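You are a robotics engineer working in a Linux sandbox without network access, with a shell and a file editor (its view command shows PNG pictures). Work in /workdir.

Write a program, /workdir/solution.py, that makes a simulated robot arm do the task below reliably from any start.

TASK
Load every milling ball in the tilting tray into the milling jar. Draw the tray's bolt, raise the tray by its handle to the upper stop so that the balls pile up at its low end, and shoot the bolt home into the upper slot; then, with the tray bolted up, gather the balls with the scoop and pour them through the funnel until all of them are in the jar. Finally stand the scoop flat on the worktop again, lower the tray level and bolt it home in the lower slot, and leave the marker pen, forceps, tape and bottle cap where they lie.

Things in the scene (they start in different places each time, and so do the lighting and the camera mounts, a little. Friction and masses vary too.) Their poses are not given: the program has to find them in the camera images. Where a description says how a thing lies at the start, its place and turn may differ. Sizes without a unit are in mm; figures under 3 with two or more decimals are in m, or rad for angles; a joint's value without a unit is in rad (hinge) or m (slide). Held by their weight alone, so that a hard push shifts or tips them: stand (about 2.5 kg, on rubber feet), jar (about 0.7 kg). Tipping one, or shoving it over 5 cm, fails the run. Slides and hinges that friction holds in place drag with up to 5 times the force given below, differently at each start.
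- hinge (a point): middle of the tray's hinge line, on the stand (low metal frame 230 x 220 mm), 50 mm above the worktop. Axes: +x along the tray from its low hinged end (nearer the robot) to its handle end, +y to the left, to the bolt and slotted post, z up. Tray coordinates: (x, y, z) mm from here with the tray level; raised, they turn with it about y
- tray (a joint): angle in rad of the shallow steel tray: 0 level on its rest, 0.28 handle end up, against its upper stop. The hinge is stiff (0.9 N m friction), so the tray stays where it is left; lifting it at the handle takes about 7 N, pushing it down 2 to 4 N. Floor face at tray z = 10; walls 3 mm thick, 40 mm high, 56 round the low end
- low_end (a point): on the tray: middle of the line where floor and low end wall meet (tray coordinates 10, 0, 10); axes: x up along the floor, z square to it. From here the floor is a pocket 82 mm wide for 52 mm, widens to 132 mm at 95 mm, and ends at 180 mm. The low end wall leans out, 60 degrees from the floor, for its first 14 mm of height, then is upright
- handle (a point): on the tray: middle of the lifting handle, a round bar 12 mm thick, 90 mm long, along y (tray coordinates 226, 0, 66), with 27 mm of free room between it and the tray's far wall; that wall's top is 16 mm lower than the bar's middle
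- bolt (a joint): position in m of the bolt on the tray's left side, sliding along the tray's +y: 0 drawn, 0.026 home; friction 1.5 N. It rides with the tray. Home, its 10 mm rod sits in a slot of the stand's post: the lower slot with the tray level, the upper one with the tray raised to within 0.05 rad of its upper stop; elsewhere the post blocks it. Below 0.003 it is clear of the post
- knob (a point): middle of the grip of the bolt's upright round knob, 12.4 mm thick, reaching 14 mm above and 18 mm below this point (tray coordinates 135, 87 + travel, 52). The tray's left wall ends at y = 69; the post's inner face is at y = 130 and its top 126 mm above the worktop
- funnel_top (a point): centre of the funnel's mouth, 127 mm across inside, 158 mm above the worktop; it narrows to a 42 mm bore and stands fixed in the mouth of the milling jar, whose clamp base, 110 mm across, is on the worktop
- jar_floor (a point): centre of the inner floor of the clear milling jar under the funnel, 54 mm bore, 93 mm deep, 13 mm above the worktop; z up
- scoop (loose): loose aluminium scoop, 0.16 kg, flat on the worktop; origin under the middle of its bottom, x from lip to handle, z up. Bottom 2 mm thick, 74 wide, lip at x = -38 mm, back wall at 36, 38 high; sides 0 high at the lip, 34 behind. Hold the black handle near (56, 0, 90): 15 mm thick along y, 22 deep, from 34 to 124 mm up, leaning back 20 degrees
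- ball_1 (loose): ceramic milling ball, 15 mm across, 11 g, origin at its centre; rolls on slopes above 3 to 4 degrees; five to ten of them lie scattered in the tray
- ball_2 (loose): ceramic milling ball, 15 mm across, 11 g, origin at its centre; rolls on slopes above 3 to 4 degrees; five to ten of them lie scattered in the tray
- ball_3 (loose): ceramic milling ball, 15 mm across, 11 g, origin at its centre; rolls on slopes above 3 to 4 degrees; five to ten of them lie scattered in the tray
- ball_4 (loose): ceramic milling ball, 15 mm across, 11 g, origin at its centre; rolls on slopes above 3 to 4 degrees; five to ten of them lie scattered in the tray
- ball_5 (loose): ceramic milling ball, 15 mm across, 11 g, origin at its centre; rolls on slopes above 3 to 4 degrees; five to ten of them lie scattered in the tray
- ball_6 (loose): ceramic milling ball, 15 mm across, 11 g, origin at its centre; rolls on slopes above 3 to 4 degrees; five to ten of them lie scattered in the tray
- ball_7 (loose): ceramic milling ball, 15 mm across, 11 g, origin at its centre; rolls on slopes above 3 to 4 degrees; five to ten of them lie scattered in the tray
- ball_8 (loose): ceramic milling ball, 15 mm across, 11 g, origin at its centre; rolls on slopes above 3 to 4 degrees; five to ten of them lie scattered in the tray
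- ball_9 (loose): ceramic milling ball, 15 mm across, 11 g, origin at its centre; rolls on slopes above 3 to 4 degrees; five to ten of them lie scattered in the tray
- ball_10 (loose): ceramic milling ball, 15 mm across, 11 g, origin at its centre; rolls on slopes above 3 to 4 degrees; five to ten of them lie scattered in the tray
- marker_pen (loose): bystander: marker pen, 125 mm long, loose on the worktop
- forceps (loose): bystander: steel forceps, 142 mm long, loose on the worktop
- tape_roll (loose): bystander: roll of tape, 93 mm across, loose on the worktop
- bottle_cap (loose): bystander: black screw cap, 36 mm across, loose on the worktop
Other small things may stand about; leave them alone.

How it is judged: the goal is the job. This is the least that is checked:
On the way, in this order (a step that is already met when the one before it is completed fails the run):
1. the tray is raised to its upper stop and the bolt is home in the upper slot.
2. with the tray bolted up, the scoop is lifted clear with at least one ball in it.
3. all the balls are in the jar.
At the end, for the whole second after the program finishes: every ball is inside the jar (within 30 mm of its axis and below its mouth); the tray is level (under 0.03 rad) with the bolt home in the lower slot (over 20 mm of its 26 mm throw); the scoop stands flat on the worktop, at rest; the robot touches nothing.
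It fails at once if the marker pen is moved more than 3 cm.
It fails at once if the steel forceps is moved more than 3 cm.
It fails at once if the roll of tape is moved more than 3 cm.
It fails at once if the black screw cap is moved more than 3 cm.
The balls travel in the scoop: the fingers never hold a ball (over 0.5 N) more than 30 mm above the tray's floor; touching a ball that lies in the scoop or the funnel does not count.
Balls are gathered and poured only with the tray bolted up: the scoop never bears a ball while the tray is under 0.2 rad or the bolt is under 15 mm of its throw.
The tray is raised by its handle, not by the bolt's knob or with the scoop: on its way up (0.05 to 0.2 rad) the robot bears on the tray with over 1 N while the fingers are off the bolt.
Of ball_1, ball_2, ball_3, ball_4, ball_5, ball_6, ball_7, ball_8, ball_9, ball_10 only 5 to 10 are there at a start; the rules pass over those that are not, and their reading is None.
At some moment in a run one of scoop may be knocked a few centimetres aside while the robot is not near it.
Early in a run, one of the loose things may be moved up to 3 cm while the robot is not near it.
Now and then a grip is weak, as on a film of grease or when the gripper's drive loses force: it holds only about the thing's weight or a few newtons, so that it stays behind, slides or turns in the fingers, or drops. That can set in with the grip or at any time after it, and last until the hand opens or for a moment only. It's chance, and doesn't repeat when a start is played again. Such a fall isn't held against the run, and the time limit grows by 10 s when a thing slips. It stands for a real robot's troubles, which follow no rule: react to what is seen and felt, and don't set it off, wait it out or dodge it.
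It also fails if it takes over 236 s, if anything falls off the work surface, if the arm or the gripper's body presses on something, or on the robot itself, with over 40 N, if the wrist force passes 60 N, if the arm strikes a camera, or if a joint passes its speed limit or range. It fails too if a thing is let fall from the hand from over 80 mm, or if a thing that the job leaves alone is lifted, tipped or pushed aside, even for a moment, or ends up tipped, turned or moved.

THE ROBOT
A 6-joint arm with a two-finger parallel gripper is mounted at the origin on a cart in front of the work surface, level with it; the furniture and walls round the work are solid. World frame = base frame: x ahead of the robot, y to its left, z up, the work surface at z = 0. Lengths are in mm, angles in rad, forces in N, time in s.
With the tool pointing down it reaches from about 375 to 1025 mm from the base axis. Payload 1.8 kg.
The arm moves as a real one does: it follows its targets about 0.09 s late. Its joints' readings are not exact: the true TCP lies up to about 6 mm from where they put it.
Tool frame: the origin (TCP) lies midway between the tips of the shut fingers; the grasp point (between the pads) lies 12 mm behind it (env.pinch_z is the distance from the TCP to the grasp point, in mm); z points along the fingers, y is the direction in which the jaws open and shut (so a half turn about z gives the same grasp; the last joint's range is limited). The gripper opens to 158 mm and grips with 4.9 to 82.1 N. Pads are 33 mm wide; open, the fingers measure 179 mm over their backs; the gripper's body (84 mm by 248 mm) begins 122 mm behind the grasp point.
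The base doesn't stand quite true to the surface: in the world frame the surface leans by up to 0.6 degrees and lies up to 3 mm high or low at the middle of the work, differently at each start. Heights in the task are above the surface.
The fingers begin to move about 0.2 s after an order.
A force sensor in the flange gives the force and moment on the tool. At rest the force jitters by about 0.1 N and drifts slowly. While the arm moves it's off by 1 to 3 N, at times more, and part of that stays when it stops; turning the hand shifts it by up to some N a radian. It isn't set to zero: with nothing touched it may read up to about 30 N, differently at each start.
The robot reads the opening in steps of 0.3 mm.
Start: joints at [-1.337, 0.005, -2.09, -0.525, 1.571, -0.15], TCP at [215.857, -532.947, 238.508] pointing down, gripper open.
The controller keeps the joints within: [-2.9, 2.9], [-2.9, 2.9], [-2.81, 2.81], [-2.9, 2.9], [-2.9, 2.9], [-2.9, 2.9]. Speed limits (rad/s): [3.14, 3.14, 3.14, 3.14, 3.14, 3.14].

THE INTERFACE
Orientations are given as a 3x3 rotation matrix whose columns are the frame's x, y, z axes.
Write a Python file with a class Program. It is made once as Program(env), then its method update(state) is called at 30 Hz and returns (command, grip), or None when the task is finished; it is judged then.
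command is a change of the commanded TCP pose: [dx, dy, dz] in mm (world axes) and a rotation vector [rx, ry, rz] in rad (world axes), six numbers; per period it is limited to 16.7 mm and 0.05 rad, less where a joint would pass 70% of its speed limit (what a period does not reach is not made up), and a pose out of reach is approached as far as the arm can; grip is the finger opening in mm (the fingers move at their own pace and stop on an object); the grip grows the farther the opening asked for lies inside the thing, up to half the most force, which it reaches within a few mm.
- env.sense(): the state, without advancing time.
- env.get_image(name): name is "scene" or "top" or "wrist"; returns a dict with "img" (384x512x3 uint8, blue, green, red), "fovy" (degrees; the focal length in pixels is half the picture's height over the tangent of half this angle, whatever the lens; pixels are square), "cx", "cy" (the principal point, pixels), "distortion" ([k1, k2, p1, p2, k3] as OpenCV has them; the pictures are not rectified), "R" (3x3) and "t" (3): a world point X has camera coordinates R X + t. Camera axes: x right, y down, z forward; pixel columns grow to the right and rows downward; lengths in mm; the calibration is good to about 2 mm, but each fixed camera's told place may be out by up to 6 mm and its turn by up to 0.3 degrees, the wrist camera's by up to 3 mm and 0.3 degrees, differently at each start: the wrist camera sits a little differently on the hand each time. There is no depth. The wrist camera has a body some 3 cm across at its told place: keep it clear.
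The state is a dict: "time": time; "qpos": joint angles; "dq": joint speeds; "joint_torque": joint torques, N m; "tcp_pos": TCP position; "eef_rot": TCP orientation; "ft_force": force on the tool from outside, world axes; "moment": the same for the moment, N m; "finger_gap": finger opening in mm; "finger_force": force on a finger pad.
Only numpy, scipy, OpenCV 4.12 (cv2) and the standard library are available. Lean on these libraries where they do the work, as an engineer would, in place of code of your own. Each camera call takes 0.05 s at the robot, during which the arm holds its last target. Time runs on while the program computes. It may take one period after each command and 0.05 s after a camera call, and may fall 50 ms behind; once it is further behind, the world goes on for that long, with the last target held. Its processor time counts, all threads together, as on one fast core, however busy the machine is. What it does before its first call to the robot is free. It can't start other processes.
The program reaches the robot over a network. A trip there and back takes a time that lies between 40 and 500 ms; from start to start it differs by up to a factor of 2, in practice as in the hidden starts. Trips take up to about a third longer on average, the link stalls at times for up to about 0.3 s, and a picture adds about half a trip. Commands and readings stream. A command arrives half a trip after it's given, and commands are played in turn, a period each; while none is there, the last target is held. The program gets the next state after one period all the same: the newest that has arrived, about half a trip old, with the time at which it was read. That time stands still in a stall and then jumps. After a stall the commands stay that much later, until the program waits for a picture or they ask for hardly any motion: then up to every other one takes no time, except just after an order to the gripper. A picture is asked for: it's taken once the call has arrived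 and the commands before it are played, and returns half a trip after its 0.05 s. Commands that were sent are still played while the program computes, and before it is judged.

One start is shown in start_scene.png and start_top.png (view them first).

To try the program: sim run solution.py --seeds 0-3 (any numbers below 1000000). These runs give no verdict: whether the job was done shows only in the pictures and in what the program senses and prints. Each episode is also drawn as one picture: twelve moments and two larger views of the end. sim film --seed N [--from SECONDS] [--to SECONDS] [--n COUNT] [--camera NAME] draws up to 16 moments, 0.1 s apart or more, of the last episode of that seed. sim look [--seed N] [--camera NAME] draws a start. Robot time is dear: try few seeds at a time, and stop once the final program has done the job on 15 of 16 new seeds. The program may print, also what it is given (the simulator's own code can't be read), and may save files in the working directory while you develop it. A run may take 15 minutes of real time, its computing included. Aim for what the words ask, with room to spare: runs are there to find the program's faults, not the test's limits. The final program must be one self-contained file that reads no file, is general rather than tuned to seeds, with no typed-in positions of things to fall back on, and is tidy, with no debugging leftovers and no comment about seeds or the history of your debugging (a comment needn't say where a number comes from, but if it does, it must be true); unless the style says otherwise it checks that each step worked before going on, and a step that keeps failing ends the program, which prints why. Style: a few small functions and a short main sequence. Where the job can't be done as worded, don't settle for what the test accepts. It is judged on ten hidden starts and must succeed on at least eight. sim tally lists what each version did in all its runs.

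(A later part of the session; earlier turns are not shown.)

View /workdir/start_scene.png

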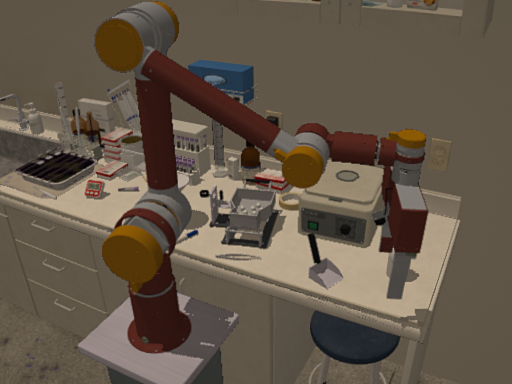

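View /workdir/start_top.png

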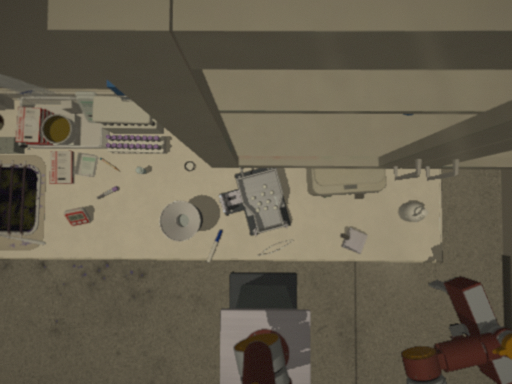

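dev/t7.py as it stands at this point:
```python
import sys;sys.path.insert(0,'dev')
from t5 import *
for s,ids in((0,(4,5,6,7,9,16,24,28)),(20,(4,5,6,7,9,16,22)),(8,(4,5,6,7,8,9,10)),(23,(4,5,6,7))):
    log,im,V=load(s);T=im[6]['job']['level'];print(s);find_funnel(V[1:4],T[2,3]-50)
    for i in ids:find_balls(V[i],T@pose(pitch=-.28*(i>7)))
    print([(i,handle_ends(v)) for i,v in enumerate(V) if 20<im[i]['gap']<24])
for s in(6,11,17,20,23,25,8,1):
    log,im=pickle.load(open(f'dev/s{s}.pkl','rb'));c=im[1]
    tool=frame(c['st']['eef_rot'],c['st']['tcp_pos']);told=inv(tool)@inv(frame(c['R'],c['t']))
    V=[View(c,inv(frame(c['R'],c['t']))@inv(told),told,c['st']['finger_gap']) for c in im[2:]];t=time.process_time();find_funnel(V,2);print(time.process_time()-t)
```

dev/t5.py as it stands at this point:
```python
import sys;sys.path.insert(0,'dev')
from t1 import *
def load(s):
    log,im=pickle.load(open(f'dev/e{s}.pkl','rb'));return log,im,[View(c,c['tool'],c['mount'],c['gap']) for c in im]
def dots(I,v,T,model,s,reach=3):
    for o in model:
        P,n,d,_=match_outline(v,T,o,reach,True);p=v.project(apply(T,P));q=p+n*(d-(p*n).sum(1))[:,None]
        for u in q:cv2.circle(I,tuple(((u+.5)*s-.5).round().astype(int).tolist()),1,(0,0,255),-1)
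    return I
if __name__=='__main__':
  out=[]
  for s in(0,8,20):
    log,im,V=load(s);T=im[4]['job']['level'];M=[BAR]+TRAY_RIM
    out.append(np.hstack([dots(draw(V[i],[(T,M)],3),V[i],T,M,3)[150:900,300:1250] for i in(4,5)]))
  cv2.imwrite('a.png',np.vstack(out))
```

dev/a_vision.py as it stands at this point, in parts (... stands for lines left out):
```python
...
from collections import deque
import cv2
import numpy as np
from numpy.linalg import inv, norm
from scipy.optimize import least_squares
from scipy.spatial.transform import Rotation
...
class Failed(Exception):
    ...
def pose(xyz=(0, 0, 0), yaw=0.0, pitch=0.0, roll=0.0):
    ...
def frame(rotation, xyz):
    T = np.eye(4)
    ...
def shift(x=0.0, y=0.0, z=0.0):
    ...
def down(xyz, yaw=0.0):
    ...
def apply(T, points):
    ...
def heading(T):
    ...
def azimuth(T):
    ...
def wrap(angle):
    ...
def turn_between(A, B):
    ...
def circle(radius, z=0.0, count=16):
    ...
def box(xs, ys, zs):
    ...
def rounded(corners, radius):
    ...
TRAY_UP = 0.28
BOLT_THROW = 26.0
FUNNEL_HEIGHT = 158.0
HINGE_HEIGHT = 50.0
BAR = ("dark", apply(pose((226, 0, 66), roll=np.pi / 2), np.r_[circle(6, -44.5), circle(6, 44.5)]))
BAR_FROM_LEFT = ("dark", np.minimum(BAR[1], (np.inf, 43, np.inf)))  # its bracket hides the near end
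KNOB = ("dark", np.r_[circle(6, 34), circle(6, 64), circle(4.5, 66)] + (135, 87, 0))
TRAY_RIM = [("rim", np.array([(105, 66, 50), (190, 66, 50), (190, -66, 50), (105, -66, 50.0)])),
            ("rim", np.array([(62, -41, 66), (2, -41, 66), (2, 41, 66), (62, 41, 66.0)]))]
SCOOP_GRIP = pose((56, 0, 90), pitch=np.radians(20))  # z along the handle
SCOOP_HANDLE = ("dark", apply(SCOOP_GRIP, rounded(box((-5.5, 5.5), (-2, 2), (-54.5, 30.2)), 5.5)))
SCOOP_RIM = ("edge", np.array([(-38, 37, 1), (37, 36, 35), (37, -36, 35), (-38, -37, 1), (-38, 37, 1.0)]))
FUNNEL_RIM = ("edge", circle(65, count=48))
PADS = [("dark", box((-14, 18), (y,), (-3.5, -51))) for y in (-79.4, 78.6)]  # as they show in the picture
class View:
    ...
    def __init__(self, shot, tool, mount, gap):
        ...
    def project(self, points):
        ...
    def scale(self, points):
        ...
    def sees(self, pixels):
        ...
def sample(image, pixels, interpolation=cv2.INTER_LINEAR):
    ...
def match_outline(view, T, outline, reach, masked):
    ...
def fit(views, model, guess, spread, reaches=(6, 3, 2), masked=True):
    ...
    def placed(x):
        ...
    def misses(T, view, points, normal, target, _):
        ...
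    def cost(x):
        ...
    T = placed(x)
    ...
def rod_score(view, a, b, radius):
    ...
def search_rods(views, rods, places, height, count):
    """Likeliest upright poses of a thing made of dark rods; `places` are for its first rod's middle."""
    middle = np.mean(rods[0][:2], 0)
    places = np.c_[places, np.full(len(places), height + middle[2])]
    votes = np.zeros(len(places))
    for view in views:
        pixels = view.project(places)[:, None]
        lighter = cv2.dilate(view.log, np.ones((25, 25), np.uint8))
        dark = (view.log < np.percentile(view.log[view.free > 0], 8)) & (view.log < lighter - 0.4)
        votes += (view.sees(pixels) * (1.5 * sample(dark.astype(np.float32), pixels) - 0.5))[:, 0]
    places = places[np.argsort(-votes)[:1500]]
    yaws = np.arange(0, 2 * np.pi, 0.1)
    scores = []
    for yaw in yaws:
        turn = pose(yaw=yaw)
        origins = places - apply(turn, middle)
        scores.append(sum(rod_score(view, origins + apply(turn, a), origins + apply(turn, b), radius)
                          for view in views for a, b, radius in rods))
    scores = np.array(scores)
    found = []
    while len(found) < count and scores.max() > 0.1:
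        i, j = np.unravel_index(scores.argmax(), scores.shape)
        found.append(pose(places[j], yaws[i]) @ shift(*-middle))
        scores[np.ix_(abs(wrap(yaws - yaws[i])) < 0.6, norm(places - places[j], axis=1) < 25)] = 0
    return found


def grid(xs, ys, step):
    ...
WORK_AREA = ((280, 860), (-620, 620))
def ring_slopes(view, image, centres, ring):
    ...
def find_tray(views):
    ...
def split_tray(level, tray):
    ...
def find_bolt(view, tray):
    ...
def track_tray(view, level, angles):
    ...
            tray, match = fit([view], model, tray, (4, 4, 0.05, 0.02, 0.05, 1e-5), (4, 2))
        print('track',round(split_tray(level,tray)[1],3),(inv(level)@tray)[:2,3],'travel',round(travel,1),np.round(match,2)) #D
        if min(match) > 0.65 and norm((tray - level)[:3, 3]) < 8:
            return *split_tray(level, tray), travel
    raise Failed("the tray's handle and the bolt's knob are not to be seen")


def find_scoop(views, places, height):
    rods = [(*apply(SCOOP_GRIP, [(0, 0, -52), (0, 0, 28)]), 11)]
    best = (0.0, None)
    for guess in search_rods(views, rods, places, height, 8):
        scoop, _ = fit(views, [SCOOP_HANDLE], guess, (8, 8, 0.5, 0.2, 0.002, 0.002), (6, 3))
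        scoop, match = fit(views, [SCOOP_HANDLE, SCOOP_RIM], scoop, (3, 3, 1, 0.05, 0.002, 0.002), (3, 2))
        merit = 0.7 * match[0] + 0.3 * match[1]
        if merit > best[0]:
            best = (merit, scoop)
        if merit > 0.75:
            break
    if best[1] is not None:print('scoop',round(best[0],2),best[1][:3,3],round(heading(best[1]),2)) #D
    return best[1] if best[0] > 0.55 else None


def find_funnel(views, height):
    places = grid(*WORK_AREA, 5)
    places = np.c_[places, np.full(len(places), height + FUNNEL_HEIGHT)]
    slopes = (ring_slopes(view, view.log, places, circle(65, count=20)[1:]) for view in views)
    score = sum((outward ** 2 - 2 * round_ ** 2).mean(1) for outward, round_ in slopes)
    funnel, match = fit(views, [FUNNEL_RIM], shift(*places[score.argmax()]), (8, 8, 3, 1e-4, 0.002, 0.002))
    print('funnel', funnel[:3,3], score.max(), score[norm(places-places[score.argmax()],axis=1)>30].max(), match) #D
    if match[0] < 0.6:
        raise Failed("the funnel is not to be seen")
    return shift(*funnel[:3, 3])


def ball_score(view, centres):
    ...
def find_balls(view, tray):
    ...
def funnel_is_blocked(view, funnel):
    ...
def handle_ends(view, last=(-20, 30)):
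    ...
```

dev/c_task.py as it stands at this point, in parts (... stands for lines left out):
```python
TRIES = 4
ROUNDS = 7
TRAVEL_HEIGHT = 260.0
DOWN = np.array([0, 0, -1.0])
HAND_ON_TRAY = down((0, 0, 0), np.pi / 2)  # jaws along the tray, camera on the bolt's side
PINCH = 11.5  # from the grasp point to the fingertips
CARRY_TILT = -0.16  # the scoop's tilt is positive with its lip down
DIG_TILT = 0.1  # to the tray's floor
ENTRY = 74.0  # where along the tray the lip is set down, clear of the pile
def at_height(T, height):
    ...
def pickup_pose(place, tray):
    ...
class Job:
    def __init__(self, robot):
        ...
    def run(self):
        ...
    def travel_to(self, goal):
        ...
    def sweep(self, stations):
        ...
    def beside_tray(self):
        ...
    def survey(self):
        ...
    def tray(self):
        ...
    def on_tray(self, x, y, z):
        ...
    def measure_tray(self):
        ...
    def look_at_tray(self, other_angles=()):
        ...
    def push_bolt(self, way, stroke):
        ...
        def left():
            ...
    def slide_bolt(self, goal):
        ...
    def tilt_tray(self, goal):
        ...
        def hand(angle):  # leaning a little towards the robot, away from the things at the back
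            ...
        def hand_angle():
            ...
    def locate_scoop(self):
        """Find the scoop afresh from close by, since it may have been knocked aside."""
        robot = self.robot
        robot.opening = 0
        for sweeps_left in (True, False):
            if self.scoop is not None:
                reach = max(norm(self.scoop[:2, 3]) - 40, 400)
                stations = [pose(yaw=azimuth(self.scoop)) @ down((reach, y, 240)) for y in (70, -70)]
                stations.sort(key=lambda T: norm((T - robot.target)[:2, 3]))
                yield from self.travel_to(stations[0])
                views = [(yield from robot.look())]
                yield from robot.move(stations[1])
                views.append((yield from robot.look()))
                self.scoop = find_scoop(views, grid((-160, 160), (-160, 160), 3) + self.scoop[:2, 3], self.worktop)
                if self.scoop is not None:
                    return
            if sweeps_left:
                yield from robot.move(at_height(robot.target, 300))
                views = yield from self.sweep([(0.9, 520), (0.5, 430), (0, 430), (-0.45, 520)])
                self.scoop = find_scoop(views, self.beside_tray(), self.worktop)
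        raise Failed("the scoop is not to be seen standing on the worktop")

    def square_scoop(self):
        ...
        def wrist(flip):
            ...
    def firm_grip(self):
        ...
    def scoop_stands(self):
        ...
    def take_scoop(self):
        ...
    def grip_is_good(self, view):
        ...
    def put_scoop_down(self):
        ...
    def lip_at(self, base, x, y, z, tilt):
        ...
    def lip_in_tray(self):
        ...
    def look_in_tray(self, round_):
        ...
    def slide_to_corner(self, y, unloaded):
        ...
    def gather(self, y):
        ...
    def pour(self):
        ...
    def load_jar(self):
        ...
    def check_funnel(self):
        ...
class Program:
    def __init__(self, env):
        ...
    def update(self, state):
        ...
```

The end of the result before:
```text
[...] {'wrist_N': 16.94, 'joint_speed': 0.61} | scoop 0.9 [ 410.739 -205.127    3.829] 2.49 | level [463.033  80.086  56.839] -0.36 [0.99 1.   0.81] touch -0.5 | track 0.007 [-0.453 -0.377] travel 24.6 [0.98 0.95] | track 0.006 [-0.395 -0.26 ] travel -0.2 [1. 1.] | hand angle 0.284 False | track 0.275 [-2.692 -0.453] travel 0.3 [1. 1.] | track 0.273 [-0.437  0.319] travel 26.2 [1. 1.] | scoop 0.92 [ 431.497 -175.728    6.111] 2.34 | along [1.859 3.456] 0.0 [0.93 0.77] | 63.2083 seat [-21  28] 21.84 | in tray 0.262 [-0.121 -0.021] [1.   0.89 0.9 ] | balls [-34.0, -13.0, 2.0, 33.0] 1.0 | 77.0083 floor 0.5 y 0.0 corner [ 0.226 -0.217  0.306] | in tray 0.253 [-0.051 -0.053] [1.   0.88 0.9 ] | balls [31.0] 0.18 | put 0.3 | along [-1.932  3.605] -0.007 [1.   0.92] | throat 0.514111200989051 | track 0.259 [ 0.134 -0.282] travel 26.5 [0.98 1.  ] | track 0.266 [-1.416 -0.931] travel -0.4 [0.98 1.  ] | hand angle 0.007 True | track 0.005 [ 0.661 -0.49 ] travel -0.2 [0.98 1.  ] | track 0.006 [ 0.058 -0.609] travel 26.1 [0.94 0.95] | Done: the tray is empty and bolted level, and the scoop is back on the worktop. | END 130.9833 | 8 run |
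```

```bash
cd /workdir; cat > dev/t13.py <<'E'
import sys;sys.path.insert(0,'dev')
from t5 import *
out=[]
for s in (16,5,6):
    log,im,V=load(s);print(s,len(V),[round(i['time'],1) for i in im][:18])
    ids=[1,2,3,4]
    out.append(np.hstack([draw(V[i],[]) for i in ids]))
    if s!=6: out.append(np.hstack([draw(V[i],[]) for i in range(11,15)]))
cv2.imwrite('a.png',np.vstack(out))
E
python3 dev/t13.py
```

View /workdir/a.png

```text
16 16 [0.4, 2.1, 3.5, 5.1, 6.8, 11.5, 14.1, 18.8, 25.6, 35.3, 42.6, 45.6, 47.1, 48.7, 50.2, 54.1]
5 16 [0.5, 2.2, 3.7, 5.2, 6.9, 11.9, 14.5, 18.8, 25.5, 35.3, 42.4, 45.2, 46.8, 48.3, 49.9, 52.2]
6 31 [0.4, 2.2, 3.8, 5.5, 7.2, 11.9, 14.6, 19.4, 26.4, 35.8, 43.1, 46.0, 47.6, 49.3, 50.9, 54.3, 55.7, 69.4]
```

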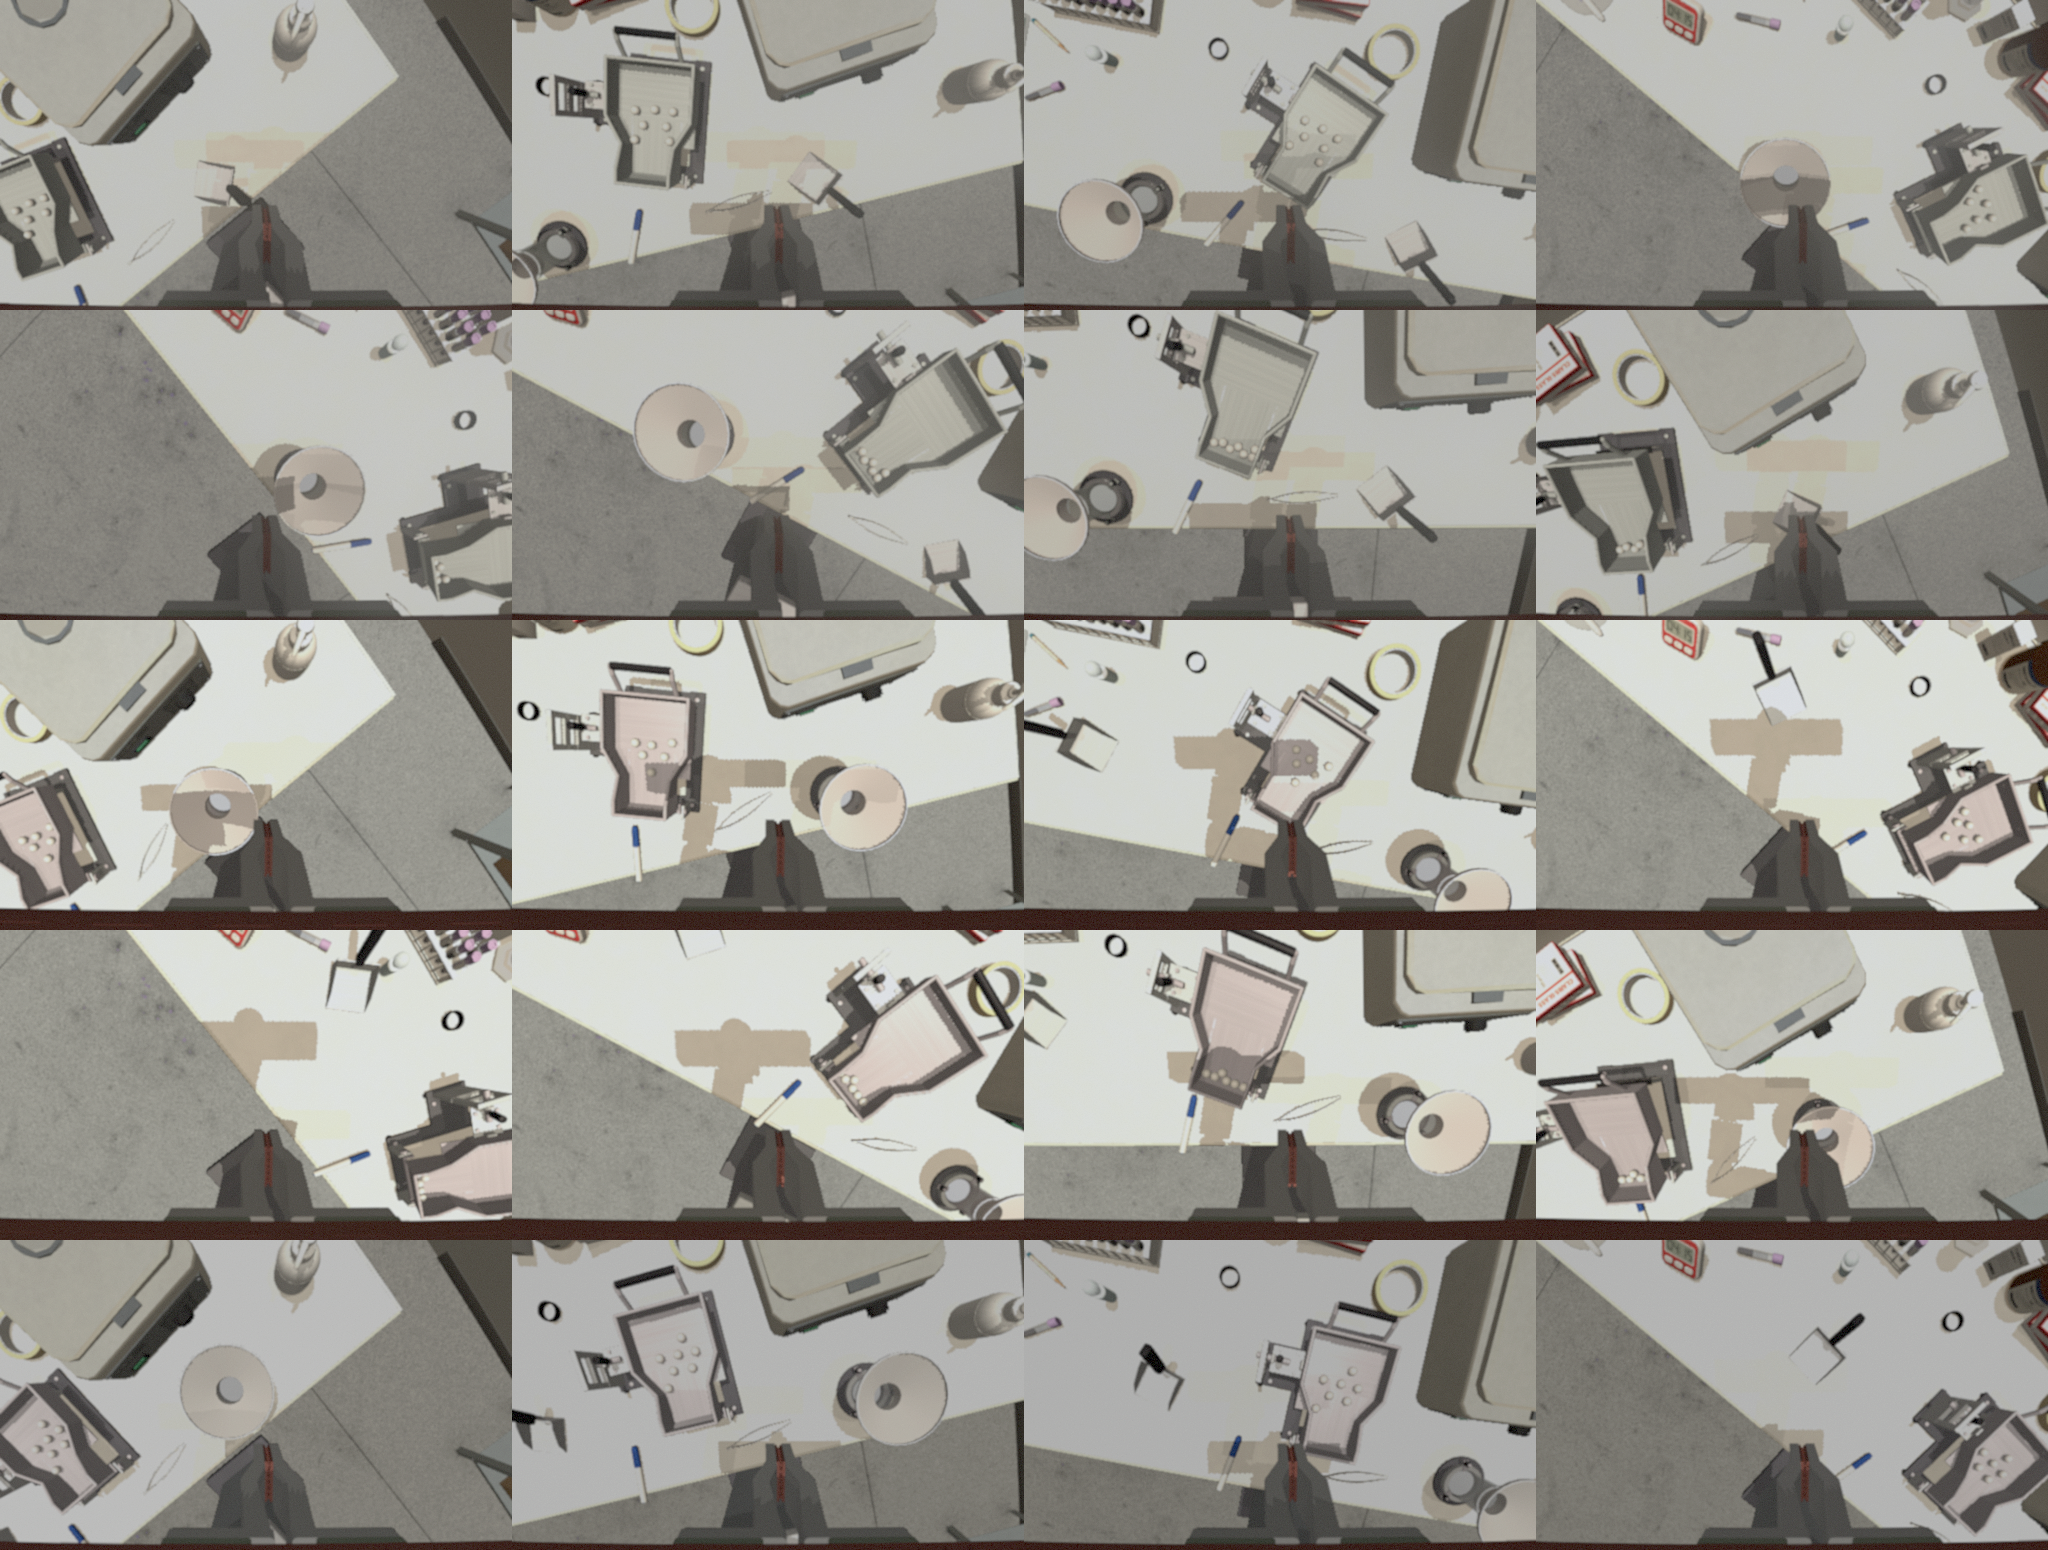

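```bash
cd /workdir; cat > dev/t14.py <<'E'
import sys;sys.path.insert(0,'dev')
from t5 import *
import a_vision as av, pickle
def beside(level):
    places = grid(*WORK_AREA, 4)
    x, y, _ = apply(inv(level), np.c_[places, np.zeros(len(places))]).T
    return places[(abs(x - 150) > 150) | (abs(y) > 70)]
cases={}
for s in (0,2,3,4,5,6,7,8,9,10,11,12,16,20,22,23,25,28):
    log,im,V=load(s);j=im[5]['job']
    if 'level' not in j: print(s,j.keys());continue
    print(s,[round(i['time'],1) for i in im][:7],j.get('scoop',np.eye(4))[:3,3] if np.ndim(j.get('scoop',0))==2 else None)
    cases[s]=(im[1:5],j['level'],float(j['worktop']),j.get('scoop'))
    if s in(5,6,16):cases[s+1000]=(im[11:15],j['level'],float(j['worktop']),None)
pickle.dump(cases,open('dev/cases.pkl','wb'))
E
python3 dev/t14.py
```

```text
0 [0.4, 2.3, 4.0, 5.7, 8.8, 11.4, 15.5] [461.822 -81.344   4.768]
2 [0.4, 2.2, 3.8, 5.4, 7.2, 11.8, 14.5] [ 425.26  -125.602    1.755]
3 [0.4, 2.3, 4.0, 5.7, 8.8, 11.4, 15.6] [ 399.205 -222.258   -0.587]
4 [0.4, 2.3, 4.2, 5.9, 9.7, 12.3, 16.6] [ 489.87  -177.399    5.242]
5 [0.5, 2.2, 3.7, 5.2, 6.9, 11.9, 14.5] None
6 [0.4, 2.2, 3.8, 5.5, 7.2, 11.9, 14.6] None
7 [0.4, 2.2, 3.7, 5.4, 7.1, 10.7, 13.4] [ 465.179 -316.997    4.464]
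8 [0.4, 2.5, 4.2, 5.9, 9.0, 11.7, 16.1] [419.947 367.268   2.264]
9 [0.3, 2.1, 3.6, 5.2, 6.8, 10.4, 13.1] [420.97  389.252   1.481]
10 [0.3, 2.1, 3.5, 5.2, 6.9, 11.6, 14.2] [ 450.316 -224.66     3.654]
11 [0.5, 2.5, 4.4, 6.1, 9.4, 12.1, 16.3] [379.899 245.446  -1.34 ]
12 [0.3, 2.1, 3.7, 5.3, 7.0, 10.6, 13.2] [ 410.739 -205.127    3.829]
16 [0.4, 2.1, 3.5, 5.1, 6.8, 11.5, 14.1] None
20 [0.4, 2.4, 4.1, 5.8, 8.9, 11.5, 15.7] [367.759 448.271   4.066]
22 [0.4, 2.3, 4.0, 5.8, 8.7, 11.3, 15.5] [501.397 302.288  -0.064]
23 [0.4, 2.3, 4.1, 5.8, 9.1, 11.7, 16.1] [ 426.088 -156.756    6.503]
25 [0.4, 2.3, 4.2, 5.9, 9.2, 11.9, 16.2] [ 396.488 -195.641    3.479]
28 [0.4, 2.3, 4.1, 5.9, 10.0, 12.7, 17.0] [ 435.911 -210.977    4.542]
```

```bash
cd /workdir; cat > dev/t15.py <<'E'
import sys;sys.path.insert(0,'dev')
from t5 import *
import pickle
from t14 import beside
C=pickle.load(open('dev/cases.pkl','rb'));out={}
g={5:(510,450),6:(498,344),16:(406,-199)}
for s,(im,level,h,sc) in C.items():
    im=[c for c in im if c['tool'][2,3]>300]
    V=[View(c,c['tool'],c['mount'],c['gap']) for c in im]
    if s%1000 in g:
        sc=find_scoop(V,grid((-110,110),(-110,110),4)+g[s%1000],h)
    out[s]=(im,level,h,sc)
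for s in(1,17):
    log,im=pickle.load(open(f'dev/s{s}.pkl','rb'));c=im[1]
    tool=frame(c['st']['eef_rot'],c['st']['tcp_pos']);told=inv(tool)@inv(frame(c['R'],c['t']))
    T,m=fit([View(c,np.eye(4),told,158)],PADS,np.eye(4),(2,2,2,.003,.003,.003),(5,3,2),False)
    im=[dict(c,tool=inv(frame(c['R'],c['t']))@inv(told),mount=inv(T)@told,gap=c['st']['finger_gap']) for c in im[2:]]
    V=[View(c,c['tool'],c['mount'],c['gap']) for c in im];level=find_tray(V);h=level[2,3]-50
    out[s]=(im,level,h,find_scoop(V,beside(level),h))
pickle.dump(out,open('dev/cases2.pkl','wb'))
E
sed -i 's/^cases={}/if __name__=="__main__":pass/' dev/t14.py; python3 - <<'E'
s=open('/workdir/dev/t14.py').read().split('if __name__')[0];open('/workdir/dev/t14.py','w').write(s)
E
python3 dev/t15.py
```

```text
scoop 0.84 [512.772 475.552   1.751] 1.19
scoop 0.51 [600.801 510.741   1.521] -2.97
scoop 0.5 [500.952 345.109   6.771] -0.37
scoop 0.86 [501.065 386.918   7.142] -0.11
scoop 0.63 [ 405.782 -196.515    6.586] -2.42
scoop 0.82 [ 407.566 -198.597    6.299] -2.48
tray [0.94 0.85 0.66]
scoop 0.87 [ 401.837 -170.85     2.852] -2.62
tray [0.93 0.95 0.7 ]
scoop 0.86 [451.237 322.446   3.953] 1.63
```

```bash
cd /workdir; cat > dev/t16.py <<'E'
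import sys;sys.path.insert(0,'dev')
from t5 import *
import pickle
from t14 import beside
C=pickle.load(open('dev/cases2.pkl','rb'))
truth={6:(501,345),1005:(548,502)}
rods = [(*apply(SCOOP_GRIP, [(0, 0, -52), (0, 0, 28)]), 11)]
for s,(im,level,h,sc) in C.items():
    V=[View(c,c['tool'],c['mount'],c['gap']) for c in im];tr=truth.get(s) or sc[:2,3]
    T=[];F=[];t=time.process_time()
    for k,v in enumerate(V):
        for r,g in enumerate(search_rods([v],rods,beside(level),h,4)):
            sc_, _ = fit([v], [SCOOP_HANDLE], g, (8, 8, 0.5, 0.2, 0.002, 0.002), (6, 3))
            sc_, m = fit([v], [SCOOP_HANDLE, SCOOP_RIM], sc_, (3, 3, 1, 0.05, 0.002, 0.002), (3, 2))
            (T if norm(sc_[:2,3]-tr)<35 else F).append((round(m[0],2),round(m[1],2),k,r))
    key=lambda a:-a[0]-a[1]
    print(s,round(time.process_time()-t,1),'T',sorted(T,key=key)[:3],'F',sorted(F,key=key)[:2])
E
python3 dev/t16.py
```

```text
0 1.1 T [(1.0, 0.82, 0, 1), (1.0, 0.58, 1, 3), (1.0, 0.52, 0, 0)] F [(0.69, 0.39, 2, 2), (0.57, 0.43, 1, 0)]
2 1.4 T [(1.0, 0.8, 0, 0), (1.0, 0.55, 1, 1), (0.85, 0.63, 2, 1)] F [(0.82, 0.39, 0, 1), (0.9, 0.25, 0, 3)]
3 1.0 T [(1.0, 0.63, 0, 1), (0.94, 0.68, 1, 0), (0.61, 0.25, 1, 1)] F [(0.48, 0.49, 2, 0), (0.57, 0.3, 2, 2)]
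4 1.0 T [(1.0, 0.87, 0, 1), (0.72, 0.44, 0, 2)] F [(0.97, 0.35, 2, 1), (0.67, 0.39, 2, 0)]
5 1.5 T [(0.91, 0.78, 3, 1), (0.93, 0.75, 3, 3)] F [(0.54, 0.57, 1, 1), (0.61, 0.35, 0, 1)]
1005 1.3 T [] F [(0.99, 0.38, 3, 0), (0.59, 0.48, 1, 2)]
6 1.3 T [(0.23, 0.23, 2, 3)] F [(1.0, 0.65, 3, 0), (0.73, 0.39, 1, 2)]
1006 1.1 T [(1.0, 0.62, 0, 0)] F [(0.71, 0.38, 1, 3), (0.62, 0.23, 0, 3)]
7 1.2 T [(1.0, 0.76, 2, 0), (1.0, 0.64, 0, 1), (0.98, 0.63, 0, 0)] F [(0.37, 0.58, 3, 2), (0.58, 0.31, 1, 3)]
8 1.2 T [(1.0, 0.79, 2, 0), (1.0, 0.54, 1, 0)] F [(0.69, 0.21, 1, 1), (0.64, 0.19, 0, 1)]
9 1.4 T [(1.0, 0.59, 3, 0), (1.0, 0.45, 2, 1)] F [(0.66, 0.51, 3, 2), (0.9, 0.24, 2, 2)]
10 1.3 T [(1.0, 0.92, 1, 0), (0.94, 0.75, 0, 0), (1.0, 0.51, 2, 0)] F [(0.85, 0.51, 3, 2), (0.73, 0.21, 0, 1)]
11 1.0 T [(1.0, 0.95, 1, 2), (0.98, 0.57, 1, 1)] F [(1.0, 0.24, 2, 0), (0.71, 0.38, 2, 3)]
12 1.4 T [(1.0, 0.76, 2, 3), (0.91, 0.77, 0, 1), (1.0, 0.67, 1, 3)] F [(0.67, 0.46, 3, 3), (0.75, 0.38, 1, 0)]
16 1.3 T [(0.78, 0.82, 0, 0)] F [(1.0, 0.2, 3, 3), (0.76, 0.37, 1, 1)]
1016 1.3 T [] F [(0.77, 0.32, 1, 0), (0.68, 0.25, 2, 0)]
20 1.0 T [(0.84, 0.45, 2, 2), (0.62, 0.55, 1, 2)] F [(0.62, 0.42, 1, 1), (0.69, 0.32, 2, 1)]
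22 1.0 T [(0.96, 0.69, 2, 2), (1.0, 0.59, 2, 0), (0.93, 0.48, 1, 1)] F [(0.48, 0.58, 2, 1), (0.62, 0.21, 0, 2)]
23 1.0 T [(0.93, 0.57, 0, 0), (0.56, 0.27, 0, 1)] F [(0.65, 0.39, 0, 3), (0.55, 0.47, 1, 1)]
25 1.1 T [(0.88, 0.76, 1, 1), (1.0, 0.62, 0, 1), (0.79, 0.33, 1, 0)] F [(0.69, 0.48, 0, 2), (0.77, 0.34, 0, 3)]
28 1.0 T [(1.0, 0.89, 1, 0), (1.0, 0.65, 0, 1), (0.85, 0.37, 2, 1)] F [(0.83, 0.15, 0, 3), (0.76, 0.21, 1, 3)]
1 0.9 T [(0.83, 0.69, 0, 2)] F [(0.76, 0.18, 1, 0), (0.52, 0.42, 2, 0)]
17 0.9 T [(1.0, 0.83, 2, 3), (0.89, 0.85, 1, 1), (0.45, 0.35, 2, 1)] F [(0.68, 0.27, 1, 0), (0.66, 0.25, 0, 1)]
```

```bash
cd /workdir; cp dev/a_vision.py dev/a_old.py; python3 - <<'E'
p='dev/a_vision.py';s=open(p).read()
old=s[s.index("        lighter = cv2.dilate"):s.index("    places = places[np.argsort(-votes)")]
new='''        thin_and_dark = cv2.morphologyEx(view.log, cv2.MORPH_BLACKHAT, np.ones((27, 27), np.uint8))
        votes += (view.sees(pixels) * (np.minimum(sample(thin_and_dark, pixels), 0.9) - 0.3))[:, 0]
'''
s=s.replace(old,new);open(p,'w').write(s)
E
cat > dev/t17.py <<'E'
import sys;sys.path.insert(0,'dev')
from t5 import *
import pickle
from t14 import beside
C=pickle.load(open('dev/cases2.pkl','rb'))
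truth={6:(501,365),1005:(548,502)}
rods = [(*apply(SCOOP_GRIP, [(0, 0, -52), (0, 0, 28)]), 11)]
for s,(im,level,h,sc) in C.items():
    V=[View(c,c['tool'],c['mount'],c['gap']) for c in im];tr=truth.get(s) or sc[:2,3]
    T=[];F=[];t=time.process_time()
    for k,G in enumerate([V]+[[v] for v in V]):
        for r,g in enumerate(search_rods(G,rods,beside(level),h,4 if k else 8)):
            sc_, _ = fit(G, [SCOOP_HANDLE], g, (8, 8, 0.5, 0.2, 0.002, 0.002), (6, 3))
            sc_, m = fit(G, [SCOOP_HANDLE, SCOOP_RIM], sc_, (3, 3, 1, 0.05, 0.002, 0.002), (3, 2))
            (T if norm(sc_[:2,3]-tr)<35 else F).append((round(np.mean(m),2),k,r))
    key=lambda a:-a[0]
    print(s,round(time.process_time()-t,1),'T',sorted([a for a in T if a[1]==0],key=key)[:1],sorted([a for a in T if a[1]],key=key)[:3],'F',sorted([a for a in F if a[1]==0],key=key)[:1],sorted([a for a in F if a[1]],key=key)[:2])
    try:find_tray(V)
    except Failed:print('NO TRAY')
E
python3 dev/t17.py | awk '/^tray/{printf " |%s",$0;next}{printf "\n%s",$0}'
```

```text

0 1.7 T [(0.8, 0, 0)] [(0.91, 1, 1), (0.79, 2, 3), (0.76, 1, 0)] F [(0.37, 0, 4)] [(0.54, 3, 2), (0.5, 2, 0)] |tray [0.95 0.89 0.58]
2 2.8 T [(0.85, 0, 0)] [(0.9, 1, 0), (0.82, 2, 1), (0.74, 3, 1)] F [(0.34, 0, 7)] [(0.59, 1, 3), (0.55, 1, 1)] |tray [0.95 0.87 0.61]
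3 2.2 T [(0.82, 0, 0)] [(0.81, 2, 0), (0.78, 1, 1), (0.43, 2, 1)] F [(0.35, 0, 4)] [(0.49, 3, 0), (0.44, 3, 2)] |tray [0.87 0.79 0.69]
4 1.7 T [(0.67, 0, 0)] [(0.94, 1, 1), (0.58, 1, 2)] F [(0.39, 0, 1)] [(0.66, 3, 1), (0.53, 3, 0)] |tray [0.97 0.91 0.65]
5 1.5 T [] [(0.85, 4, 1)] F [(0.36, 0, 1)] [(0.58, 4, 2), (0.55, 2, 1)] |tray [0.92 0.87 0.55]
1005 2.0 T [] [] F [(0.38, 0, 7)] [(0.68, 4, 0), (0.57, 2, 2)] |tray [0.12 0.08 0.21] |tray [0.19 0.14 0.06] |tray [0.17 0.2  0.18] |tray [0.28 0.1  0.08]
NO TRAY
6 2.4 T [] [(0.82, 4, 0), (0.31, 3, 2), (0.23, 3, 3)] F [(0.37, 0, 0)] [(0.56, 2, 2), (0.53, 1, 2)] |tray [0.95 0.77 0.6 ]
1006 2.3 T [(0.78, 0, 0)] [(0.81, 1, 0)] F [(0.39, 0, 4)] [(0.55, 2, 3), (0.41, 1, 3)] |tray [0.48 0.3  0.07] |tray [0.53 0.12 0.03] |tray [0.28 0.07 0.01] |tray [0.04 0.12 0.15]
NO TRAY
7 2.3 T [(0.81, 0, 0)] [(0.88, 3, 0), (0.82, 1, 1), (0.8, 1, 0)] F [(0.34, 0, 2)] [(0.48, 4, 2), (0.45, 2, 3)] |tray [0.96 0.85 0.52]
8 2.1 T [(0.87, 0, 0)] [(0.9, 3, 0), (0.77, 2, 0)] F [(0.36, 0, 3)] [(0.45, 2, 1), (0.38, 2, 3)] |tray [0.95 0.89 0.71]
9 2.8 T [(0.74, 0, 0)] [(0.79, 4, 0), (0.72, 3, 1)] F [(0.29, 0, 7)] [(0.59, 4, 2), (0.57, 3, 2)] |tray [0.97 0.8  0.6 ]
10 2.7 T [(0.86, 0, 1)] [(0.93, 2, 0), (0.83, 1, 0), (0.75, 3, 0)] F [(0.37, 0, 3)] [(0.68, 4, 2), (0.47, 1, 1)] |tray [0.95 0.84 0.55]
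11 2.0 T [(0.9, 0, 5)] [(0.97, 2, 2), (0.78, 2, 1)] F [(0.41, 0, 0)] [(0.54, 3, 3), (0.53, 3, 0)] |tray [0.96 0.9  0.74]
12 2.5 T [(0.86, 0, 0)] [(0.88, 3, 3), (0.85, 2, 3), (0.84, 1, 1)] F [(0.35, 0, 6)] [(0.57, 4, 3), (0.56, 2, 0)] |tray [0.96 0.81 0.57]
16 2.3 T [] [(0.8, 1, 0)] F [(0.3, 0, 4)] [(0.57, 2, 1), (0.52, 4, 0)] |tray [0.92 0.86 0.59]
1016 2.5 T [] [] F [(0.39, 0, 1)] [(0.55, 2, 0), (0.47, 3, 0)] |tray [0.21 0.18 0.2 ] |tray [0.29 0.28 0.47] |tray [0.14 0.08 0.01] |tray [0.14 0.07 0.11]
NO TRAY
20 2.1 T [(0.82, 0, 1)] [(0.64, 3, 2), (0.58, 2, 2)] F [(0.39, 0, 2)] [(0.52, 2, 1), (0.51, 3, 0)] |tray [0.97 0.99 0.76]
22 1.9 T [(0.77, 0, 0)] [(0.83, 2, 1), (0.82, 3, 2), (0.78, 3, 0)] F [(0.43, 0, 5)] [(0.53, 3, 1), (0.41, 1, 2)] |tray [0.94 0.87 0.66]
23 1.1 T [(0.82, 0, 0)] [(0.75, 1, 0), (0.42, 1, 1)] F [(0.38, 0, 5)] [(0.51, 2, 0), (0.47, 2, 2)] |tray [0.95 0.94 0.77]
25 1.1 T [(0.77, 0, 1)] [(0.83, 1, 1), (0.83, 2, 1), (0.56, 2, 0)] F [(0.4, 0, 2)] [(0.58, 1, 2), (0.55, 1, 3)] |tray [0.92 0.89 0.66]
28 1.1 T [(0.78, 0, 0)] [(0.93, 2, 0), (0.82, 1, 1), (0.58, 3, 2)] F [(0.37, 0, 6)] [(0.49, 1, 2), (0.49, 2, 3)] |tray [0.96 0.89 0.6 ]
1 1.1 T [(0.83, 0, 0)] [(0.76, 1, 2)] F [(0.43, 0, 2)] [(0.47, 2, 0), (0.47, 3, 0)] |tray [0.94 0.85 0.66]
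17 1.4 T [(0.87, 0, 4)] [(0.9, 3, 3), (0.87, 2, 1), (0.66, 3, 1)] F [(0.38, 0, 1)] [(0.47, 2, 0), (0.46, 1, 1)] |tray [0.93 0.95 0.7 ]
```

```bash
cd /workdir; cat > dev/t18.py <<'E'
import sys;sys.path.insert(0,'dev')
from t5 import *
import pickle
from t14 import beside
C=pickle.load(open('dev/cases2.pkl','rb'))
truth={6:(501,365),1005:(548,502)}
rods = [(*apply(SCOOP_GRIP, [(0, 0, -52), (0, 0, 28)]), 11)]
for s,(im,level,h,sc) in C.items():
    V=[View(c,c['tool'],c['mount'],c['gap']) for c in im];tr=truth.get(s) or sc[:2,3]
    T=[];F=[];t=time.process_time();G=V
    for r,g in enumerate(search_rods(G,rods,beside(level),h,50)):
            sc_, m0 = fit(G, [SCOOP_HANDLE], g, (8, 8, 0.5, 0.2, 0.002, 0.002), (6, 3))
            sc_, m = fit(G, [SCOOP_HANDLE, SCOOP_RIM], sc_, (3, 3, 1, 0.05, 0.002, 0.002), (3, 2))
            (T if norm(sc_[:2,3]-tr)<35 else F).append((round(np.mean(m),2),round(m0[0],2),r))
    key=lambda a:-a[0]
    print(s,round(time.process_time()-t,1),r,'T',sorted(T,key=key)[:3],'F',sorted(F,key=key)[:2])
E
python3 dev/t18.py
```

```text
0 2.3 49 T [(0.8, 0.91, 0), (0.72, 0.76, 2), (0.4, 0.5, 1)] F [(0.58, 0.53, 43), (0.53, 0.53, 23)]
2 3.0 49 T [(0.85, 0.91, 0), (0.58, 0.64, 4), (0.32, 0.32, 2)] F [(0.48, 0.6, 38), (0.41, 0.53, 49)]
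3 3.6 49 T [(0.82, 0.85, 0), (0.39, 0.51, 1), (0.38, 0.37, 6)] F [(0.58, 0.77, 25), (0.55, 0.6, 23)]
4 4.6 49 T [(0.68, 0.66, 31), (0.67, 0.77, 0), (0.38, 0.5, 6)] F [(0.53, 0.6, 9), (0.52, 0.51, 27)]
5 5.5 49 T [(0.87, 0.97, 26), (0.8, 0.84, 24), (0.79, 0.92, 27)] F [(0.56, 0.61, 40), (0.45, 0.44, 49)]
1005 4.0 49 T [] F [(0.5, 0.41, 48), (0.47, 0.49, 35)]
6 4.1 49 T [(0.48, 0.55, 26), (0.35, 0.49, 27), (0.22, 0.27, 8)] F [(0.52, 0.66, 21), (0.45, 0.55, 44)]
1006 5.5 49 T [(0.78, 1.0, 0), (0.73, 0.98, 1), (0.28, 0.38, 37)] F [(0.41, 0.44, 34), (0.39, 0.56, 4)]
7 5.9 49 T [(0.81, 0.82, 0), (0.79, 0.84, 1), (0.28, 0.4, 22)] F [(0.49, 0.65, 36), (0.45, 0.47, 41)]
8 4.7 49 T [(0.87, 0.99, 0), (0.49, 0.64, 1), (0.41, 0.52, 2)] F [(0.57, 0.61, 38), (0.56, 0.78, 42)]
9 5.8 49 T [(0.74, 0.95, 0), (0.39, 0.51, 4), (0.36, 0.56, 31)] F [(0.5, 0.54, 14), (0.48, 0.6, 9)]
10 5.8 49 T [(0.86, 0.89, 1), (0.83, 0.93, 0), (0.35, 0.41, 2)] F [(0.49, 0.6, 22), (0.49, 0.68, 34)]
11 4.5 49 T [(0.9, 0.97, 5), (0.74, 0.8, 4), (0.29, 0.31, 27)] F [(0.51, 0.6, 40), (0.5, 0.59, 9)]
12 5.4 49 T [(0.86, 0.89, 0), (0.8, 0.95, 2), (0.36, 0.42, 13)] F [(0.48, 0.64, 46), (0.46, 0.63, 32)]
16 4.7 49 T [(0.61, 0.68, 15)] F [(0.51, 0.57, 33), (0.49, 0.58, 49)]
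1016 5.7 49 T [(0.79, 0.94, 18), (0.29, 0.44, 43), (0.23, 0.33, 42)] F [(0.54, 0.71, 39), (0.51, 0.41, 34)]
20 4.7 49 T [(0.82, 0.96, 1), (0.8, 0.94, 0)] F [(0.39, 0.58, 2), (0.37, 0.41, 7)]
22 2.6 49 T [(0.77, 0.97, 0), (0.72, 0.94, 1), (0.24, 0.2, 24)] F [(0.62, 0.68, 43), (0.59, 0.58, 46)]
23 3.9 49 T [(0.82, 1.0, 0), (0.8, 0.89, 1), (0.37, 0.36, 37)] F [(0.46, 0.4, 39), (0.43, 0.55, 13)]
25 3.9 49 T [(0.77, 0.89, 1), (0.5, 0.69, 0), (0.43, 0.38, 7)] F [(0.47, 0.7, 10), (0.46, 0.46, 48)]
28 3.5 49 T [(0.78, 0.83, 0), (0.42, 0.52, 1), (0.33, 0.29, 15)] F [(0.62, 0.65, 39), (0.55, 0.68, 31)]
1 4.0 49 T [(0.83, 1.0, 0), (0.69, 0.79, 6), (0.26, 0.27, 9)] F [(0.51, 0.48, 40), (0.48, 0.51, 49)]
17 3.7 49 T [(0.87, 0.96, 4), (0.85, 1.0, 0), (0.5, 0.54, 28)] F [(0.44, 0.61, 16), (0.39, 0.44, 44)]
```

```bash
cd /workdir; python3 - <<'E'
p='dev/a_vision.py';s=open(p).read()
old=s[s.index("def find_scoop("):s.index("def find_funnel(")]
new='''def find_scoop(views, places, height):
    """The scoop's pose, or None. The pictures are also tried singly, as it may be moved between them."""
    rods = [(*apply(SCOOP_GRIP, [(0, 0, -52), (0, 0, 28)]), 11)]
    for group, best in [(views, 0.64)] + [([view], 0.73) for view in views[::-1]]:
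        found = None
        for guess in search_rods(group, rods, places, height, 7 * len(group)):
            scoop, _ = fit(group, [SCOOP_HANDLE], guess, (8, 8, 0.5, 0.2, 0.002, 0.002), (6, 3))
            scoop, match = fit(group, [SCOOP_HANDLE, SCOOP_RIM], scoop, (3, 3, 1, 0.05, 0.002, 0.002), (3, 2))
            if np.mean(match) > best:
                found, best = scoop, np.mean(match)
            if best > 0.78:
                break
        if found is not None:
            print('scoop',len(group),round(best,2),found[:3,3],round(heading(found),2)) #D
            return found
    print('no scoop') #D
    return None


'''
s=s.replace(old,new);open(p,'w').write(s)
p='dev/c_task.py';s=open(p).read()
s=s.replace("return places[(abs(x - 150) > 150) | (abs(y) > 70)]","return places[((abs(x - 150) > 150) | (abs(y) > 70)) & (places[:, 0] < 700)]")
s=s.replace("reach = max(norm(self.scoop[:2, 3]) - 40, 400)","reach = np.clip(norm(self.scoop[:2, 3]) - 40, 400, 690)")
s=s.replace("[(0.9, 520), (0.5, 430), (0, 430), (-0.45, 520)]","[(0.85, 620), (0.6, 450), (0, 430), (-0.45, 470)]")
open(p,'w').write(s)
p='dev/t14.py';s=open(p).read()
s=s.replace("return places[(abs(x - 150) > 150) | (abs(y) > 70)]","return places[((abs(x - 150) > 150) | (abs(y) > 70)) & (places[:, 0] < 700)]");open(p,'w').write(s)
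E
cat > dev/t19.py <<'E'
import sys;sys.path.insert(0,'dev')
from t5 import *
import pickle
from t14 import beside
C=pickle.load(open('dev/cases2.pkl','rb'))
for s,(im,level,h,sc) in C.items():
    V=[View(c,c['tool'],c['mount'],c['gap']) for c in im];t=time.process_time()
    print(s,sc[:2,3] if sc is not None else None,end=' ');find_scoop(V,beside(level),h);print('   t',round(time.process_time()-t,1),end=' ')
    if s>=1000 or s in(1,17,5,16):print();continue
    log,im,V=load(s)
    for i in range(7,len(V)-1):
        if abs(V[i].tool[2,3]-240)<4 and abs(V[i+1].tool[2,3]-240)<4:
            j=im[i]['job'];t=time.process_time();find_scoop(V[i:i+2],grid((-160, 160), (-160, 160), 3)+j['scoop'][:2,3],float(j['worktop']));print('      was',im[i+2]['job']['scoop'][:2,3],round(time.process_time()-t,1));break
    else:print()
E
python3 dev/t19.py
```

```text
0 [461.822 -81.344] scoop 3 0.8 [462.171 -81.603   4.519] 2.63
   t 0.5 
2 [ 425.26  -125.602] scoop 4 0.85 [ 425.26  -125.602    1.755] 1.47
   t 0.6 scoop 2 0.87 [ 460.608 -150.982    3.268] 1.18
      was [ 425.26  -125.602] 0.3
3 [ 399.205 -222.258] scoop 3 0.82 [ 398.485 -222.278   -0.676] 0.48
   t 0.5 
4 [ 489.87  -177.399] scoop 3 0.67 [ 489.886 -177.63     5.553] -1.58
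   t 1.9 
5 [512.772 475.552] scoop 4 0.8 [512.772 475.552   1.751] 1.19
   t 2.7 
1005 None no scoop
   t 4.3 
6 None scoop 1 0.83 [501.737 383.334   6.733] -0.06
   t 2.4 scoop 2 0.83 [501.618 385.064   6.268] -0.1
      was [501.587 385.1  ] 0.3
1006 [501.065 386.918] scoop 4 0.78 [501.062 386.906   7.156] -0.11
   t 2.0 
7 [ 465.179 -316.997] scoop 4 0.81 [ 465.179 -316.997    4.464] 1.13
   t 0.4 scoop 2 0.79 [ 411.217 -301.78     7.117] 1.41
      was [ 465.179 -316.997] 0.2
8 [419.947 367.268] scoop 3 0.87 [419.885 367.269   2.2  ] -0.04
   t 0.3 
9 [420.97  389.252] scoop 4 0.74 [420.97  389.252   1.481] 0.32
   t 1.7 scoop 2 0.82 [387.379 355.589   2.925] 0.16
      was [420.97  389.252] 0.2
10 [ 450.316 -224.66 ] scoop 4 0.84 [ 450.289 -224.614    3.68 ] 0.12
   t 0.4 scoop 2 0.82 [ 478.919 -170.56     5.378] 0.31
      was [ 450.316 -224.66 ] 0.2
11 [379.899 245.446] scoop 3 0.9 [380.026 244.758  -1.217] -3.05
   t 0.5 
12 [ 410.739 -205.127] scoop 4 0.86 [ 410.739 -205.127    3.829] 2.49
   t 0.5 scoop 2 0.89 [ 431.458 -175.855    6.147] 2.34
      was [ 410.739 -205.127] 0.2
16 [ 405.782 -196.515] scoop 1 0.8 [ 402.47  -227.664    6.81 ] -2.42
   t 2.5 
1016 [ 407.566 -198.597] scoop 4 0.79 [ 406.141 -200.178    6.57 ] -2.47
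   t 1.2 
20 [367.759 448.271] scoop 3 0.8 [366.729 448.366   4.093] -0.86
   t 0.3 
22 [501.397 302.288] scoop 3 0.76 [502.989 302.847   0.719] 0.55
   t 1.1 
23 [ 426.088 -156.756] scoop 3 0.82 [ 425.953 -156.573    6.219] 3.01
   t 0.3 
25 [ 396.488 -195.641] scoop 3 0.77 [ 395.353 -195.542    3.409] 0.52
   t 1.1 
28 [ 435.911 -210.977] scoop 3 0.78 [ 435.486 -210.952    4.445] 0.85
   t 0.3 
1 [ 401.837 -170.85 ] scoop 3 0.83 [ 401.837 -170.85     2.852] -2.62
   t 0.3 
17 [451.237 322.446] scoop 3 0.85 [451.237 322.446   3.953] 1.63
   t 0.3
```

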